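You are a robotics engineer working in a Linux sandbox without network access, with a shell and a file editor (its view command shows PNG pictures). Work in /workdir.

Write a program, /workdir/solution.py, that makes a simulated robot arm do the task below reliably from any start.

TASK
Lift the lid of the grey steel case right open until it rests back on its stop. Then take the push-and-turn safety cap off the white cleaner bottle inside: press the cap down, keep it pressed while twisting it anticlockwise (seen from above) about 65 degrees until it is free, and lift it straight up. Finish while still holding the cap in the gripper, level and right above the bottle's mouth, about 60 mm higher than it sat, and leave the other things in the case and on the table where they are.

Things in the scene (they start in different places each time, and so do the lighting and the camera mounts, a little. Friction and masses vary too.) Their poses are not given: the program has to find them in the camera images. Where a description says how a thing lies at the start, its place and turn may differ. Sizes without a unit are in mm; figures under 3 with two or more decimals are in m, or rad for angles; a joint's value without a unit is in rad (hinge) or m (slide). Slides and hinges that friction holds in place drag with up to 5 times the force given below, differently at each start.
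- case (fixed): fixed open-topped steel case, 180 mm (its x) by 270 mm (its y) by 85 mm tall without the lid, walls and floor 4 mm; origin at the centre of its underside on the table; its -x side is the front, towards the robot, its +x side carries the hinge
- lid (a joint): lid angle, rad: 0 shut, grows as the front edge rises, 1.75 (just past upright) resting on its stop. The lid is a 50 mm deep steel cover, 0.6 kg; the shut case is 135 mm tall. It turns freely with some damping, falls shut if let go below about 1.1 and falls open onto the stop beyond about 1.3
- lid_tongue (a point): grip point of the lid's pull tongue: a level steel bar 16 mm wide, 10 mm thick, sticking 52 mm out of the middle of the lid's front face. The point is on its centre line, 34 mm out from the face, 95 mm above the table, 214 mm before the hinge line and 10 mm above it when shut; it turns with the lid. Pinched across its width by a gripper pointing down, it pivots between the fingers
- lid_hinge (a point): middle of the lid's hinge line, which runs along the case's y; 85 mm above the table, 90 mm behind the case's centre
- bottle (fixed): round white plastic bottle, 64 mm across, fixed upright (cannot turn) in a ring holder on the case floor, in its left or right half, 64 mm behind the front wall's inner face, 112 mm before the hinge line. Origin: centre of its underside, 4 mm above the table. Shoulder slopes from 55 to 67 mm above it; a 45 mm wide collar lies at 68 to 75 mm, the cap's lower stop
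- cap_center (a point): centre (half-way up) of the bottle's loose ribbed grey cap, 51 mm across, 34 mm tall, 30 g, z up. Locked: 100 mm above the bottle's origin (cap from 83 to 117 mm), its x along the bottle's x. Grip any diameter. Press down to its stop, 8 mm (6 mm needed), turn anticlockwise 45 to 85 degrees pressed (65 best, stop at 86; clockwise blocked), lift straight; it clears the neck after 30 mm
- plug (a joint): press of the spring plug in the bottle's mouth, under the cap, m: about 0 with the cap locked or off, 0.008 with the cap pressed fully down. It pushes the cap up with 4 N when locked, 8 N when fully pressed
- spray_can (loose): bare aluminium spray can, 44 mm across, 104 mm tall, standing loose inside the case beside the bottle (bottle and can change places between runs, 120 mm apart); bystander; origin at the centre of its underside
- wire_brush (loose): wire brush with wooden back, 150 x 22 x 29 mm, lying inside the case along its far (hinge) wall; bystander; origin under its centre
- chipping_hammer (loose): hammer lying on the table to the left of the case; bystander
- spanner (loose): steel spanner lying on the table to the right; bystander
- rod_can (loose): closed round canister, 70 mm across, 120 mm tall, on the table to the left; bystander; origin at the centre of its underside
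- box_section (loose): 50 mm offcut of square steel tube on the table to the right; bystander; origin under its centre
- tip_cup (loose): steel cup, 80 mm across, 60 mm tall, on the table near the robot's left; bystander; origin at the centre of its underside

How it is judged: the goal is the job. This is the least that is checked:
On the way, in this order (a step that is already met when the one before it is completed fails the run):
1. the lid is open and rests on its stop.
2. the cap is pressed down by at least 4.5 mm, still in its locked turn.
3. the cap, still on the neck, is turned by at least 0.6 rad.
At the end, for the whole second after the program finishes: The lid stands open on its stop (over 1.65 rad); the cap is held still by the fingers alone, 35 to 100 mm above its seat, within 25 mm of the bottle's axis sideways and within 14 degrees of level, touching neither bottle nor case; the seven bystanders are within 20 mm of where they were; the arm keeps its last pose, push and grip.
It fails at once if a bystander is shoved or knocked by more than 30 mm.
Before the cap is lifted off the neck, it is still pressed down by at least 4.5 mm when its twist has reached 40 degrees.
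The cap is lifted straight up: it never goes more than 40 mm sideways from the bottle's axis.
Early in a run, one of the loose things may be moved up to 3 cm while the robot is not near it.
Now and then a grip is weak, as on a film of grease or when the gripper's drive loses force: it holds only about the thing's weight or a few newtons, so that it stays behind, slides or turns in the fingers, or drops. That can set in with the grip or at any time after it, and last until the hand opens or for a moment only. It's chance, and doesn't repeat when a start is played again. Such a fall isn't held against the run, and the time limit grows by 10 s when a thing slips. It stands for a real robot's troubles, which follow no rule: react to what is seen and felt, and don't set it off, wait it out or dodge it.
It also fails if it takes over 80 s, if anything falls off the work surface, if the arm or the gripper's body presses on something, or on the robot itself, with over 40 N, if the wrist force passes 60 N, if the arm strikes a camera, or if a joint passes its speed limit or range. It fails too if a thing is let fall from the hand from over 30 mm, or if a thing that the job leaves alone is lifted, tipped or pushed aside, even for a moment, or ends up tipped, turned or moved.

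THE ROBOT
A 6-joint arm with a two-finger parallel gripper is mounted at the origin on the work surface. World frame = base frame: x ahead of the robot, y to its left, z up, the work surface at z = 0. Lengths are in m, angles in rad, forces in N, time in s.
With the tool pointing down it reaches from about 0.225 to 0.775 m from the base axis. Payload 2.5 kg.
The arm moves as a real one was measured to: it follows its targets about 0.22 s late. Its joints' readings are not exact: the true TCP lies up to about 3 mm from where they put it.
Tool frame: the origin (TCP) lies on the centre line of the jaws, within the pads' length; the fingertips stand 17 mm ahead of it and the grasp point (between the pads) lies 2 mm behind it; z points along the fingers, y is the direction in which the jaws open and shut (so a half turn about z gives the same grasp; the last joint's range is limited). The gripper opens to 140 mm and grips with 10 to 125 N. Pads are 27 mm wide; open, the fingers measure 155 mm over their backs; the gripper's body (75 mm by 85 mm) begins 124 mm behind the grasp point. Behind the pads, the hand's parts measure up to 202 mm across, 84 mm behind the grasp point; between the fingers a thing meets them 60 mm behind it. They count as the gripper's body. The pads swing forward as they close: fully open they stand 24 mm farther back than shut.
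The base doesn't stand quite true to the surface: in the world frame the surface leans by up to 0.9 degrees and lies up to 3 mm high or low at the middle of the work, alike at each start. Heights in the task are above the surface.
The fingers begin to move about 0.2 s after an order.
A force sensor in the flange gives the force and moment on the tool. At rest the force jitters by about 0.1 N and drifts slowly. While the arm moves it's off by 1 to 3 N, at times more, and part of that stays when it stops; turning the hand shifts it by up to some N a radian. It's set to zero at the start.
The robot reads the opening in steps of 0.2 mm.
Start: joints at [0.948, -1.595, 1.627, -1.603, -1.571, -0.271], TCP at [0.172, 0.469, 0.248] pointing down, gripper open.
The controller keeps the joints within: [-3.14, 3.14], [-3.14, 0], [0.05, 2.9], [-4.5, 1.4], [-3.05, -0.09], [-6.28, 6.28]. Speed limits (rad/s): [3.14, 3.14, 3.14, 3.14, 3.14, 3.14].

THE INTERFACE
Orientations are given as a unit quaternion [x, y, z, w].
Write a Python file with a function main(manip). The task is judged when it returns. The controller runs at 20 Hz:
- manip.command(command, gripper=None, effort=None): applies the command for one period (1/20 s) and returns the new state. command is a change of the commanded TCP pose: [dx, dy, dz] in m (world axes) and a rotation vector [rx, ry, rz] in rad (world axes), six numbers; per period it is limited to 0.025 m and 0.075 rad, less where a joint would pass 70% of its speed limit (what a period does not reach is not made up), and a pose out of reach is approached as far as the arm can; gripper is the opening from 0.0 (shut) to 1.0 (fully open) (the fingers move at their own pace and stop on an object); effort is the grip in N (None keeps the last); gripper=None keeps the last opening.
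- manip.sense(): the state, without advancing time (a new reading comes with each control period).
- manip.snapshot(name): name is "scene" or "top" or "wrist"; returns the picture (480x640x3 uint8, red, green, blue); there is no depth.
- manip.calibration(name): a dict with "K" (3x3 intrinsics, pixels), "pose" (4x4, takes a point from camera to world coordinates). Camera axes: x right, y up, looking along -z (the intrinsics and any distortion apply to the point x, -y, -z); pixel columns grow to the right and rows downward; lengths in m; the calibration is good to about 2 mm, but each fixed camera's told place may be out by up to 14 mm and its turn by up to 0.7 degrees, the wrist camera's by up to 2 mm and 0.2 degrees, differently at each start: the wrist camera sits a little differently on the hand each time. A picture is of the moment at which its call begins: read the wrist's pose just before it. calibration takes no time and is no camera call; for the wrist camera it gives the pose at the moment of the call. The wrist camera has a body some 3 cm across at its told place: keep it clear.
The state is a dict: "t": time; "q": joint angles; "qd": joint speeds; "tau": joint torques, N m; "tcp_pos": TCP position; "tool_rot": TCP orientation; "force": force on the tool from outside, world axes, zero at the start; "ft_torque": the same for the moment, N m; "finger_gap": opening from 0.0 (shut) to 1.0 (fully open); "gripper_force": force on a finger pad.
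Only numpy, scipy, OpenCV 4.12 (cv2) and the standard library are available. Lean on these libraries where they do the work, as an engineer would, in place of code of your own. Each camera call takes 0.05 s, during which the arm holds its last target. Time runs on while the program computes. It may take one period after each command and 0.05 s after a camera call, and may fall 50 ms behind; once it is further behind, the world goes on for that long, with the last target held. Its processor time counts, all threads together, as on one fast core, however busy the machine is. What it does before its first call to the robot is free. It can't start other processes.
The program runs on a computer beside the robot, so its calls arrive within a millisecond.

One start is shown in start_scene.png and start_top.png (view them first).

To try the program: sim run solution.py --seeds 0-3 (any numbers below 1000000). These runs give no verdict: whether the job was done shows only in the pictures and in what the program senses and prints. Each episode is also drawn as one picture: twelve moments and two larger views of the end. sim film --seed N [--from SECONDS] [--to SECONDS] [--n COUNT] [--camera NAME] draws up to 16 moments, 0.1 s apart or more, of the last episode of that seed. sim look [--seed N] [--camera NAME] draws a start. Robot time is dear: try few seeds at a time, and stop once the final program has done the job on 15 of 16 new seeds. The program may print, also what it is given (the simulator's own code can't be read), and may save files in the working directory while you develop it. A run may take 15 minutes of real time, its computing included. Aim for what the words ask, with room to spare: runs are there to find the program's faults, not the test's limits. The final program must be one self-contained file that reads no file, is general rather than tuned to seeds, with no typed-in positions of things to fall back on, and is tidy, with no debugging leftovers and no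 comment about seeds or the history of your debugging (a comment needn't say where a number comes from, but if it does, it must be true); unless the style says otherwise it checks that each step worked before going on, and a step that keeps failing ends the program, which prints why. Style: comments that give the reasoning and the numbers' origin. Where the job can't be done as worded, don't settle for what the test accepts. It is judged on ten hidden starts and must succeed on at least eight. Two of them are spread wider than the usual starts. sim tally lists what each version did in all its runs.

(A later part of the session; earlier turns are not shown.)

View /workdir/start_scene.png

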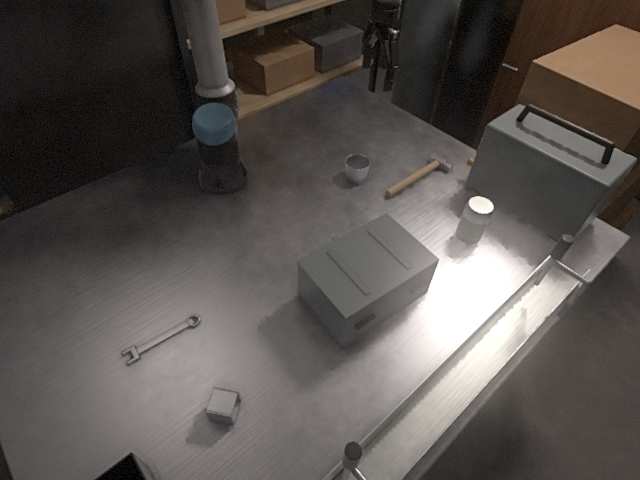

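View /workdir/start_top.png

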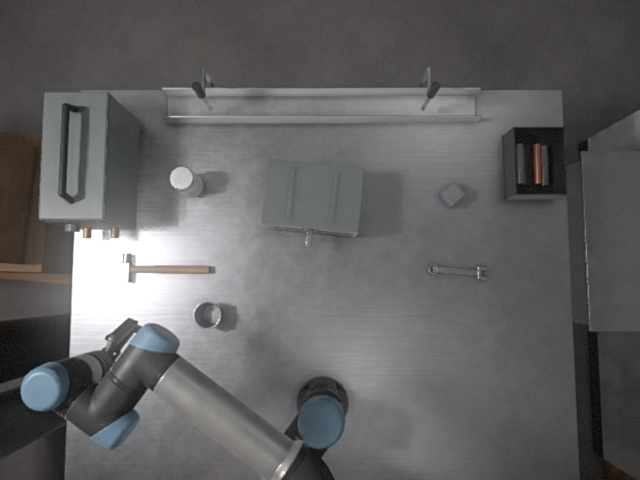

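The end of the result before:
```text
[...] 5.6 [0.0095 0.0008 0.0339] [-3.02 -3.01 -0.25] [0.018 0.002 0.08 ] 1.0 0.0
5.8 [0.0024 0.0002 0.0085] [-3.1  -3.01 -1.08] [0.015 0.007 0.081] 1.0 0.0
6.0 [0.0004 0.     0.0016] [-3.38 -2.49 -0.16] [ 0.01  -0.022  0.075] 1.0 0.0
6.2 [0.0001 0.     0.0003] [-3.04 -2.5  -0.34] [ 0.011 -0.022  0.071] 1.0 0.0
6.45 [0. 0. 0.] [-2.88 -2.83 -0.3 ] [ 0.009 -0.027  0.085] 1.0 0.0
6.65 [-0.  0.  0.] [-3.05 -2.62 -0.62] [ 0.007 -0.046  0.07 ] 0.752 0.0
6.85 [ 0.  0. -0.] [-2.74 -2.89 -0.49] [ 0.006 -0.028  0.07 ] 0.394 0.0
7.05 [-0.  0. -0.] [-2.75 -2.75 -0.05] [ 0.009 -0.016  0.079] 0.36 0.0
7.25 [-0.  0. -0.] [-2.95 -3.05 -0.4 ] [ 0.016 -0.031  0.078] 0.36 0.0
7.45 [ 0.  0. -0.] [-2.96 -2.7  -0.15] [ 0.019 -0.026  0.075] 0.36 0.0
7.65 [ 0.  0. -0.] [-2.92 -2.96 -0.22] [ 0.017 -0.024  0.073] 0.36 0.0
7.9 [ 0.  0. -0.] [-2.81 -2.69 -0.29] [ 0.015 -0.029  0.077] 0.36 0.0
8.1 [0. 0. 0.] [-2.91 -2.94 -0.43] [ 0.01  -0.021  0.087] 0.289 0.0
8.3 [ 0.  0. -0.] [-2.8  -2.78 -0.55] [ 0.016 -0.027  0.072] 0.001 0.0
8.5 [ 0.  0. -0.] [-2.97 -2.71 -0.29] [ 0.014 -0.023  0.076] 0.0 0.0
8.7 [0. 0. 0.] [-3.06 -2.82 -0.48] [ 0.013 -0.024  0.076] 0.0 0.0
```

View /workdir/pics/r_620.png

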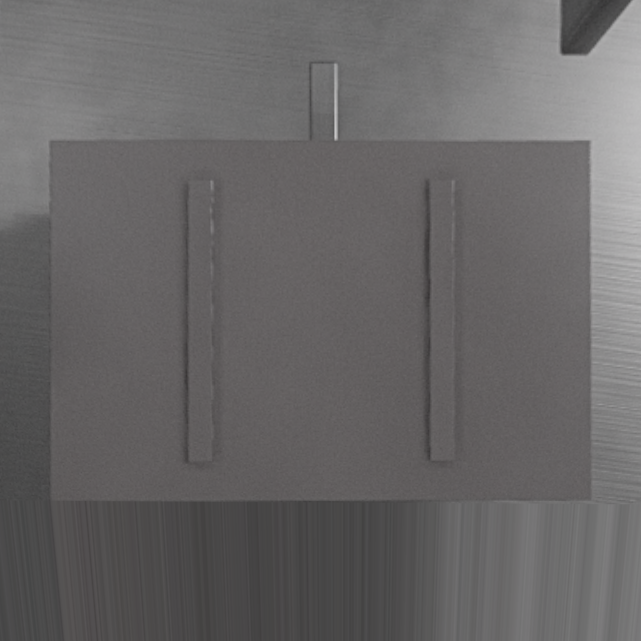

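```bash
cd /workdir; cat > dev/base.py <<'E'
import cv2
import numpy as np
from scipy.optimize import least_squares
from scipy.spatial.transform import Rotation as Rot

DT = 0.05
UP = np.array([0.0, 0.0, 1.0])
LID_HALF = (0.090, 0.135)
LID_TOP = 0.135
HINGE = np.array([0.090, 0.0, 0.085])
TONGUE = np.array([-0.214, 0.0, 0.010])
class Failure(Exception): pass

def pointing_down(yaw, tilt=0.0):
    return Rot.from_euler("xyz", [np.pi, -tilt, yaw])

def ease(u):
    return u * u * (3 - 2 * u)

class Case:
    def __init__(self, pose):
        self.pose = np.array(pose, float)
        self.yaw = self.pose[3]
        self.axes = Rot.from_euler("z", self.yaw).as_matrix()
    def world(self, points):
        return np.asarray(points) @ self.axes.T + self.pose[:3]
    def on_lid(self, points, angle):
        return self.world(HINGE + np.asarray(points) @ Rot.from_euler("y", angle).as_matrix().T)

class View:
    def __init__(self, manip, name):
        cal = manip.calibration(name)
        self.K, self.pose = np.array(cal["K"]), np.array(cal["pose"])
        self.image = np.log(manip.snapshot(name).astype(np.float32) + 10)
    def project(self, points):
        c = (np.asarray(points) - self.pose[:3, 3]) @ self.pose[:3, :3]
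        xy = c[..., :2] * [1, -1] / -c[..., 2:]
        return xy * np.diag(self.K)[:2] + self.K[:2, 2]
    def rectify(self, frame, z, half, res):
        rows, cols = (np.array(half) / res).astype(int)
        corners = np.float32([[0, 0], [2 * cols, 0], [2 * cols, 2 * rows], [0, 2 * rows]])
        plane = np.c_[(corners[:, ::-1] - [rows, cols]) * res, np.full(4, z)]
        H = cv2.getPerspectiveTransform(corners, self.project(frame.world(plane)).astype(np.float32))
        return cv2.warpPerspective(self.image, H, (2 * cols + 1, 2 * rows + 1),
            flags=cv2.INTER_LINEAR | cv2.WARP_INVERSE_MAP, borderMode=cv2.BORDER_REPLICATE)
    def sample(self, px):
        flat = px.reshape(-1, px.shape[-2], 2).astype(np.float32)
        return cv2.remap(self.image, flat, None, cv2.INTER_LINEAR, borderMode=cv2.BORDER_REPLICATE).reshape(*px.shape[:-1], 3)

def search_lid(view, centre, span, yaws, res):
    hx, hy = (int(round(h / res)) for h in LID_HALF)
    run = int(0.03 / res) | 1
    found = []
    for yaw in yaws:
        frame = Case([*centre, 0, yaw])
        flat = view.rectify(frame, LID_TOP, np.add(span, LID_HALF), res)
        edge = []
        for dx, dy, kernel in ((0, 1, (run, 1)), (1, 0, (1, run))):
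            g = np.abs(cv2.blur(cv2.Sobel(flat, cv2.CV_32F, dx, dy, scale=1 / 8), kernel))
            g = cv2.transform(g, np.full((1, 3), 1 / 3))
            edge.append(g / (g + 0.012))
        ex = cv2.blur(edge[0], (2 * hy - run, 1))
        ey = cv2.blur(edge[1], (1, 2 * hx - run))
        score = (ex[:-2 * hx, hy:-hy] * ex[2 * hx:, hy:-hy] * ey[hx:-hx, :-2 * hy] * ey[hx:-hx, 2 * hy:]) ** 0.25
        _, best, _, (j, i) = cv2.minMaxLoc(score)
        at = (np.array([i, j]) - np.array(score.shape) // 2) * res
        found.append((best, Case([*frame.world([*at, 0]), yaw])))
    return sorted(found, key=lambda f: -f[0])

def outline(corners, pieces):
    out = []
    for a, b in zip(corners, np.roll(corners, -1, axis=0)):
        p = np.linspace(a, b, pieces + 1)
        out.append(np.stack([p[:-1], p[1:]], 1))
    return np.concatenate(out)

LID_EDGES = outline(np.array([[-.09,-.135,.135],[-.09,.135,.135],[.09,.135,.135],[.09,-.135,.135]]), 4)

def measure_edges(view, ends, reach):
    along = ends[:, 1] - ends[:, 0]
    normal = along[:, ::-1] * [-1, 1] / np.linalg.norm(along, axis=1, keepdims=True)
    across = np.arange(-reach - 2, reach + 2.1, 0.5)
    grid = (ends[:, None, None, 0] + np.linspace(0.05, 0.95, 40)[:, None, None] * along[:, None, None] + across[:, None] * normal[:, None, None])
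    profile = view.sample(grid).mean(1)
    step = np.linalg.norm(profile[:, 6:] + profile[:, 5:-1] + profile[:, 4:-2] - profile[:, :-6] - profile[:, 1:-5] - profile[:, 2:-4], axis=2) / 3
    k = step[:, 1:-1].argmax(1) + 1
    a, b, c = (step[np.arange(len(k)), k + d] for d in (-1, 0, 1))
    shift = across[3:-3][k] + 0.5 * np.clip(0.5 * (a - c) / np.minimum(a - 2 * b + c, -1e-9), -1, 1)
    return ends.mean(1) + shift[:, None] * normal, normal, b

def fit_lid(view, case):
    for reach in (6, 3):
        ends = view.project(case.world(LID_EDGES))
        seen = ((ends > 5) & (ends < [635, 475])).all((1, 2))
        point, normal, _ = measure_edges(view, ends[seen], reach)
        def misfit(pose):
            return ((view.project(Case(pose).world(LID_EDGES[seen])).mean(1) - point) * normal).sum(1)
        fit = least_squares(misfit, case.pose, loss="cauchy", f_scale=0.7, x_scale=1e-3)
        case = Case(fit.x)
    return case, fit.fun

class Arm:
    def __init__(self, manip):
        self.manip = manip
        self.state = manip.sense()
        self.pos = np.array(self.state["tcp_pos"])
        self.rot = Rot.from_quat(self.state["tool_rot"])
        self.bias = np.zeros(6)
    @property
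    def tcp(self): return np.array(self.state["tcp_pos"])
    @property
    def gap(self): return 0.14 * self.state["finger_gap"]
    @property
    def wrench(self): return np.r_[self.state["force"], self.state["ft_torque"]] - self.bias
    def step(self, pos=None, rot=None, gap=None, effort=None):
        pos = self.pos if pos is None else np.array(pos)
        rot = self.rot if rot is None else rot
        change = np.r_[pos - self.pos, (rot * self.rot.inv()).as_rotvec()]
        self.state = self.manip.command(change, None if gap is None else gap / 0.14, effort)
        self.pos, self.rot = pos, rot
    def wait(self, seconds):
        for _ in range(round(seconds / DT)): self.step()
    def tare(self):
        w=[]
        for _ in range(5):
            self.step(); w.append(self.wrench)
        self.bias = self.bias + np.mean(w,0)
    def move(self, pos, rot=None, speed=0.3, gap=None):
        start, turn0 = self.pos, self.rot
        turn = np.zeros(3) if rot is None else (rot * turn0.inv()).as_rotvec()
        n = int(1.5 * max(np.linalg.norm(pos - start) / speed, np.linalg.norm(turn) / 0.85, 0.35) / DT) + 1
        for i in range(1, n + 1):
            u = ease(i / n)
            self.step(start + u * (pos - start), Rot.from_rotvec(u * turn) * turn0, gap)
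    def settle(self):
        for _ in range(20):
            self.step()
            if np.abs(self.state["qd"]).max() < 0.004: break
E
cat > dev/rec.py <<'E'

# ---- development recorder ----
import pickle as _pk, time as _tm
np.set_printoptions(precision=4,suppress=True,linewidth=150)
class _Rec:
    def __init__(s,m): s.m=m;s.log=[];s.views=[];s.cmd=np.array(m.sense()['tcp_pos'])
    def command(s,c,gripper=None,effort=None):
        st=s.m.command(c,gripper,effort);s.cmd=s.cmd+c[:3];s.log.append((st,s.cmd,gripper,effort));return st
    def sense(s): return s.m.sense()
    def calibration(s,n): return s.m.calibration(n)
    def snapshot(s,n):
        c=s.m.calibration(n);st=s.m.sense();im=s.m.snapshot(n);s.views.append((n,im,c,st));return im
_main=main
def main(m):
    r=_Rec(m)
    try: _main(r)
    finally:
        name='data/run_%d.pkl'%int(_tm.time()*1000%1e9)
        import zlib
        name='data/run_%05d.pkl'%(zlib.crc32(np.array(m.calibration('top')['pose']).tobytes())%100000)
        _pk.dump((r.views,r.log),open(name,'wb'));print(name)
E
cat > dev/p2.py <<'E'
def main(m):
    a=Arm(m)
    v=View(m,'top');View(m,'scene')
    sc,case=search_lid(v,(.58,0),(.2,.28),np.radians(np.arange(-40,41,2)),.003)[0]
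    a.move(case.world([-.05,0,.35]),pointing_down(case.yaw));a.settle()
    v=View(m,'wrist')
    sc,case=search_lid(v,case.pose[:2],(.05,.05),case.yaw+np.radians(np.arange(-4,4.1,.7)),.0015)[0]
    case,r=fit_lid(v,case);print(sc,case.pose,r.round(1))
    R=pointing_down(case.yaw)
    a.move(case.on_lid(TONGUE,0)+.07*UP,R,gap=.05);a.move(case.on_lid(TONGUE,0)-.002*UP,speed=.12);a.settle();a.tare()
    View(m,'wrist')
    a.step(gap=0,effort=20);a.wait(.9);print(a.gap,a.wrench,a.state['gripper_force'])
    View(m,'wrist')
    off=np.zeros(3);n=90
    for i in range(1,n+1):
        th=1.72*ease(i/n);R=pointing_down(case.yaw,.25*th)
        f=a.wrench[:3];rad=case.on_lid(TONGUE,th)-case.world(HINGE);rad/=np.linalg.norm(rad)
        for ax in (rad,case.axes[:,1]):
            k=f@ax;off+=ax*np.sign(k)*max(abs(k)-3,0)*.0002*DT
        a.step(case.on_lid(TONGUE,th)+R.apply([0,0,.002])+off,R)
    a.settle();print(off,a.wrench,a.gap);View(m,'wrist')
    a.step(gap=.06);a.wait(.7)
    a.move(a.pos-a.rot.apply([0,0,.06]));a.settle();View(m,'wrist')
    a.move(case.world([-.06,0,.28]),pointing_down(case.yaw,.4),gap=.14);a.settle();View(m,'wrist');View(m,'scene');View(m,'top')
    a.move(case.world([-.05,0,.22]),pointing_down(case.yaw));a.settle();View(m,'wrist')
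    for y in(-.06,.06):
        a.move(case.world([-.022,y,.16]),gap=.08);a.settle();View(m,'wrist')
E
cat dev/base.py dev/p2.py dev/rec.py > dev/t.py; sim run dev/t.py --seeds 10-11
cat > dev/show.py <<'E'
import sys,pickle,cv2,numpy as np
V,log=pickle.load(open(f'data/run_{sys.argv[1]}.pkl','rb'))
idx=[int(i) for i in sys.argv[2].split(',')] if len(sys.argv)>2 else range(len(V))
ims=[cv2.putText(V[i][1][...,::-1].copy(),f"{i} t={V[i][3]['t']:.1f}",(5,20),0,.6,(0,255,255)) for i in idx]
c=2 if len(ims)<=4 else 3
while len(ims)%c: ims.append(ims[0]*0)
cv2.imwrite(f'pics/s_{sys.argv[1]}.png',np.vstack([np.hstack(ims[i:i+c]) for i in range(0,len(ims),c)]))
E
cat > dev/log.py <<'E'
import sys,pickle,numpy as np
from scipy.spatial.transform import Rotation as Rot
np.set_printoptions(precision=4,suppress=True,linewidth=170)
V,log=pickle.load(open(f'data/run_{sys.argv[1]}.pkl','rb'))
for s,c,g,e in [l for l in log if float(sys.argv[2])<=l[0]['t']<=float(sys.argv[3])][::int(sys.argv[4])]:
    x=Rot.from_quat(s['tool_rot']).apply([1,0,0])
    print('%.2f'%s['t'],(s['tcp_pos']*1e3).round(1),((c-s['tcp_pos'])*1e3).round(1),'%.1f'%np.degrees(np.arctan2(x[1],x[0])),s['force'].round(1),s['ft_torque'].round(2),'%.1f'%(s['finger_gap']*140),'%.1f'%s['gripper_force'])
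E
```

```text
seed 10: ran (21.7 s)
  peaks (forces smoothed over 0.04 s; joint_speed as a share of its limit): {'wrist_N': 16.87, 'joint_speed': 0.29}
  printed:
    0.841452419757843 [ 0.6061 -0.0833  0.0006 -0.1653] [ 0.4  0.1 -0.3 -0.4 -0.3 -0.   0.1  0.3  3.1 -0.2 -0.  -0.1 -0.2 -0.4  1.1  1. ]
    0.015035000000000001 [ -3.788  -13.8782   0.821   -4.396    1.3434  -0.0193] 25.696016550064087
    [-0.0013 -0.0014  0.0054] [ 1.5851 -1.8288 12.287  -0.6231 -0.7074 -0.2312] 0.015035000000000001
    data/run_47986.pkl
seed 11: ran (20.95 s)
  peaks (forces smoothed over 0.04 s; joint_speed as a share of its limit): {'wrist_N': 17.96, 'joint_speed': 0.26}
  printed:
    0.8831415772438049 [ 0.5397  0.0479 -0.0011 -0.2276] [ 0.1  0.  -0.1 -0.2  0.5 -0.8 -0.   0.1 -0.4 -0.1  0.2  2.8  0.1  0.1 -0.  -0.1]
    0.015035000000000001 [ 1.4281  9.1287  1.3762  2.7294 -0.5579 -0.0016] 22.83926099538803
    [-0.0008  0.002   0.0055] [-1.3314  1.4347 12.4685 -0.3174 -0.8392 -0.0516] 0.015035000000000001
    data/run_41522.pkl
seed 10 drawn, picture: /workdir/pics/film_5_10.png
seed 11 drawn, picture: /workdir/pics/film_5_11.png
2 run
```

```bash
cd /workdir; python3 dev/show.py 47986 2,4,5,6,7,8,10,11,12; python3 dev/show.py 41522 2,4,5,6,7,9,10,11,12; python3 dev/log.py 47986 7 16 3
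```

View /workdir/pics/s_47986.png

View /workdir/pics/s_41522.png

```text
7.00 [483.8 -62.9  93.6] [ 0. -0.  0.] -9.5 [2.4 2.4 0.8] [-0.06  0.06 -0.02] 50.1 0.0
7.15 [483.7 -63.9  93.8] [ 0.1  1.  -0.2] -9.5 [ -5.2 -30.6  -1.5] [-10.26   2.55  -0.06] 15.7 15.3
7.30 [483.5 -64.7  93.9] [ 0.3  1.8 -0.2] -9.5 [ -1.8 -11.3   1.3] [-4.48  1.4  -0.05] 15.0 25.7
7.45 [483.5 -64.7  93.9] [ 0.3  1.8 -0.2] -9.5 [ -1.6 -11.4   1.6] [-4.47  1.4  -0.04] 15.0 25.7
7.60 [483.5 -64.7  93.9] [ 0.3  1.8 -0.2] -9.5 [ -1.5 -11.5   1.5] [-4.47  1.4  -0.04] 15.0 25.7
7.75 [483.5 -64.7  93.9] [ 0.3  1.8 -0.2] -9.5 [ -1.5 -11.3   1.4] [-4.46  1.4  -0.04] 15.0 25.7
7.95 [483.5 -64.7  93.9] [0.3 1.5 1. ] -9.5 [ -0.6 -11.   -0.6] [-4.46  1.09 -0.04] 15.0 25.5
8.10 [483.5 -64.7  94.6] [0.5 1.2 3.7] -9.5 [  1.1 -10.1  -3.4] [-4.04  0.64 -0.05] 15.0 25.2
8.25 [483.6 -64.8  97.1] [0.8 0.9 6.8] -9.5 [ 1.8 -8.8 -4.3] [-3.55  0.42 -0.07] 15.0 25.1
8.40 [483.9 -64.9 101.8] [1.3 0.6 9.7] -9.5 [ 2.1 -6.8 -4.7] [-2.93  0.48 -0.09] 15.0 25.1
8.55 [484.6 -65.  108.3] [ 2.   0.3 12.4] -9.5 [ 1.8 -5.2 -5. ] [-2.33  0.63 -0.12] 15.0 25.1
8.70 [485.7 -65.2 116.7] [ 3.1 -0.  14.8] -9.5 [ 0.5 -3.4 -4.8] [-1.76  0.91 -0.15] 15.0 25.1
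8.85 [487.5 -65.5 126.7] [ 4.4 -0.4 17. ] -9.5 [-0.8 -1.4 -5. ] [-1.23  1.31 -0.18] 15.0 25.2
9.00 [490.1 -65.8 138. ] [ 6.1 -0.7 18.7] -9.5 [-1.9  0.2 -4.2] [-0.73  1.84 -0.2 ] 15.0 25.3
9.15 [493.8 -66.4 150.5] [ 7.9 -1.1 20.1] -9.5 [-3.5  1.7 -3. ] [-0.29  2.47 -0.24] 15.0 25.5
9.30 [498.6 -67.1 163.9] [10.  -1.5 21. ] -9.5 [-5.5  1.9 -2.4] [ 0.13  3.15 -0.25] 15.0 25.7
9.45 [504.9 -68.  177.9] [12.1 -2.  21.5] -9.5 [-7.6  4.  -0.9] [ 0.6   3.79 -0.27] 15.0 26.1
9.60 [512.6 -69.2 192.3] [14.2 -2.5 21.5] -9.5 [-9.   5.6  1.2] [ 0.98  4.24 -0.29] 15.0 26.4
9.75 [521.8 -70.7 206.8] [16.1 -2.9 21. ] -9.5 [-9.4  5.9  3.1] [ 1.23  4.44 -0.27] 15.0 26.8
9.90 [532.4 -72.4 220.9] [18.  -3.2 19.9] -9.5 [-9.1  7.3  4.1] [ 1.43  4.37 -0.26] 15.0 27.1
10.05 [544.5 -74.3 234.5] [19.6 -3.6 18.5] -9.5 [-9.2  7.3  4.2] [ 1.5   4.04 -0.24] 15.0 27.3
10.20 [557.7 -76.5 247.3] [21.  -3.8 16.6] -9.5 [-8.   7.9  6.4] [ 1.55  3.88 -0.2 ] 15.0 27.8
10.35 [572.  -78.9 258.9] [22.1 -4.  14.5] -9.5 [-7.9  7.7  7.8] [ 1.54  3.67 -0.14] 15.0 28.3
10.50 [587.2 -81.4 269.4] [22.8 -4.1 12.1] -9.5 [-7.2  7.   9.4] [ 1.49  3.35 -0.09] 15.0 28.8
10.65 [602.9 -84.1 278.4] [23.  -4.1  9.6] -9.5 [-7.2  7.1 11.3] [ 1.36  3.   -0.04] 15.0 29.4
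10.80 [618.9 -86.8 286. ] [22.8 -4.1  7.2] -9.5 [-5.8  6.8 13.9] [ 1.17  2.6  -0.02] 15.0 29.9
10.95 [634.8 -89.5 292. ] [22.2 -3.9  4.8] -9.5 [-3.8  7.  13.5] [0.96 2.15 0.  ] 15.0 30.3
11.10 [650.4 -92.1 296.7] [21.2 -3.7  2.7] -9.5 [-3.6  6.2 15.8] [ 0.71  1.68 -0.02] 15.0 30.5
11.25 [665.4 -94.7 300. ] [19.8 -3.4  0.7] -9.4 [-2.7  5.2 15.5] [ 0.47  1.17 -0.07] 15.0 30.8
11.40 [679.5 -97.1 302.1] [18.1 -3.  -0.9] -9.4 [-1.   4.4 16.4] [ 0.23  0.72 -0.07] 15.0 31.0
11.55 [692.4 -99.3 303.3] [16.1 -2.6 -2.1] -9.4 [ 0.1  4.4 16.2] [ 0.    0.29 -0.11] 15.0 31.2
11.70 [ 704.  -101.3  303.6] [13.8 -2.2 -3. ] -9.4 [ 1.2  2.6 16. ] [-0.19 -0.09 -0.14] 15.0 31.3
11.85 [ 714.  -103.   303.5] [11.3 -1.7 -3.4] -9.4 [ 1.7  1.7 16.5] [-0.38 -0.38 -0.17] 15.0 31.4
12.00 [ 722.3 -104.5  303.1] [ 8.5 -1.2 -3.6] -9.4 [ 3.4  1.2 16.1] [-0.52 -0.69 -0.2 ] 15.0 31.6
12.15 [ 728.7 -105.6  302.6] [ 5.6 -0.6 -3.3] -9.4 [ 4.   1.3 15.5] [-0.6  -0.83 -0.23] 15.0 31.6
12.30 [ 733.  -106.3  302.1] [ 2.5 -0.1 -2.7] -9.4 [ 4.   0.4 13.9] [-0.65 -0.84 -0.23] 15.0 31.6
12.45 [ 735.2 -106.7  301.9] [ 0.4  0.3 -2.5] -9.5 [ 4.2  0.3 13.9] [-0.69 -0.72 -0.24] 15.0 31.5
12.60 [ 735.9 -106.8  301.8] [-0.4  0.4 -2.4] -9.5 [ 4.   0.9 13.3] [-0.69 -0.66 -0.26] 15.0 31.4
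12.80 [ 736.1 -106.9  301.7] [-0.6  0.4 -2.4] -9.5 [ 3.7  0.8 13.1] [-0.69 -0.6  -0.26] 15.0 31.4
12.95 [ 735.7 -106.6  300.5] [-0.1  0.1 -1.1] -9.5 [ 3.6  2.1 -0.1] [0.12 0.88 0.  ] 25.0 0.0
13.10 [ 735.5 -106.4  299.4] [ 0.  0. -0.] -9.5 [3.  1.8 0.2] [ 0.12  0.82 -0.  ] 59.4 0.0
13.25 [ 735.5 -106.4  299.4] [-0. -0.  0.] -9.5 [3.1 2.  0.2] [ 0.11  0.82 -0.  ] 60.0 0.0
13.40 [ 735.5 -106.4  299.4] [-0. -0.  0.] -9.5 [3.2 1.9 0.4] [ 0.11  0.83 -0.01] 60.0 0.0
13.55 [ 735.5 -106.4  299.4] [-2.1  0.4  4.7] -9.5 [3.2 1.9 0.4] [ 0.11  0.83 -0.01] 60.0 0.0
13.70 [ 733.6 -106.1  303.2] [-8.7  1.5 19.7] -9.5 [ 3.5  2.2 -1.1] [ 0.13  0.81 -0.01] 60.0 0.0
13.85 [ 727.6 -105.2  316.8] [-12.3   2.1  27.2] -9.5 [ 3.9  1.3 -1.2] [ 0.12  0.81 -0.  ] 60.0 0.0
14.00 [ 719.6 -103.9  335.1] [-8.8  1.5 18.8] -9.5 [ 3.3  2.7 -0.3] [ 0.12  0.81 -0.01] 60.0 0.0
14.15 [ 713.9 -102.9  348. ] [-3.1  0.5  6. ] -9.5 [ 3.2  2.1 -0.1] [ 0.12  0.81 -0.  ] 60.0 0.0
14.30 [ 711.7 -102.5  352.3] [-0.9  0.2  1.6] -9.5 [ 3.   2.7 -0.3] [ 0.13  0.79 -0.03] 60.0 0.0
14.45 [ 711.1 -102.4  353.5] [-0.2  0.   0.4] -9.5 [ 2.8  2.1 -0.4] [ 0.13  0.81 -0.02] 60.0 0.0
14.60 [ 710.9 -102.3  353.8] [-0.1  0.   0.1] -9.5 [ 3.2  2.  -0.7] [ 0.13  0.79 -0.  ] 60.0 0.0
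14.80 [ 710.3 -102.2  353.6] [-10.4   1.8  -4.6] -9.5 [ 3.7  2.3 -0.8] [ 0.13  0.73 -0.01] 60.0 0.0
14.95 [ 702.3 -100.9  350. ] [-30.2   5.4 -13.4] -9.5 [4.4 2.5 0.4] [ 0.09  0.7  -0.02] 82.3 0.0
15.10 [681.2 -97.3 340.8] [-45.8   8.3 -20.7] -9.5 [5.2 2.1 0.2] [ 0.1   0.72 -0.01] 119.8 0.0
15.25 [649.6 -91.9 327.2] [-52.3   9.6 -24. ] -9.5 [ 2.8  2.7 -0.2] [ 0.11  0.75 -0.01] 140.0 0.0
15.40 [613.7 -85.6 311.5] [-48.    8.9 -22.5] -9.5 [ 3.5  2.3 -0.1] [0.12 0.8  0.02] 140.0 0.0
15.55 [581.  -79.8 296.8] [-32.7   6.2 -15.6] -9.5 [ 3.7  2.2 -0.7] [0.12 0.87 0.02] 140.0 0.0
15.70 [559.1 -75.7 286.7] [-12.2   2.3  -6.1] -9.5 [2.4 1.5 0.1] [0.14 0.91 0.02] 140.0 0.0
15.85 [550.4 -74.1 282.5] [-3.5  0.7 -1.9] -9.5 [ 3.7  1.8 -0.4] [0.11 0.81 0.02] 140.0 0.0
16.00 [547.9 -73.6 281.2] [-0.9  0.2 -0.5] -9.5 [3.3 1.5 0.4] [0.11 0.79 0.01] 140.0 0.0
```

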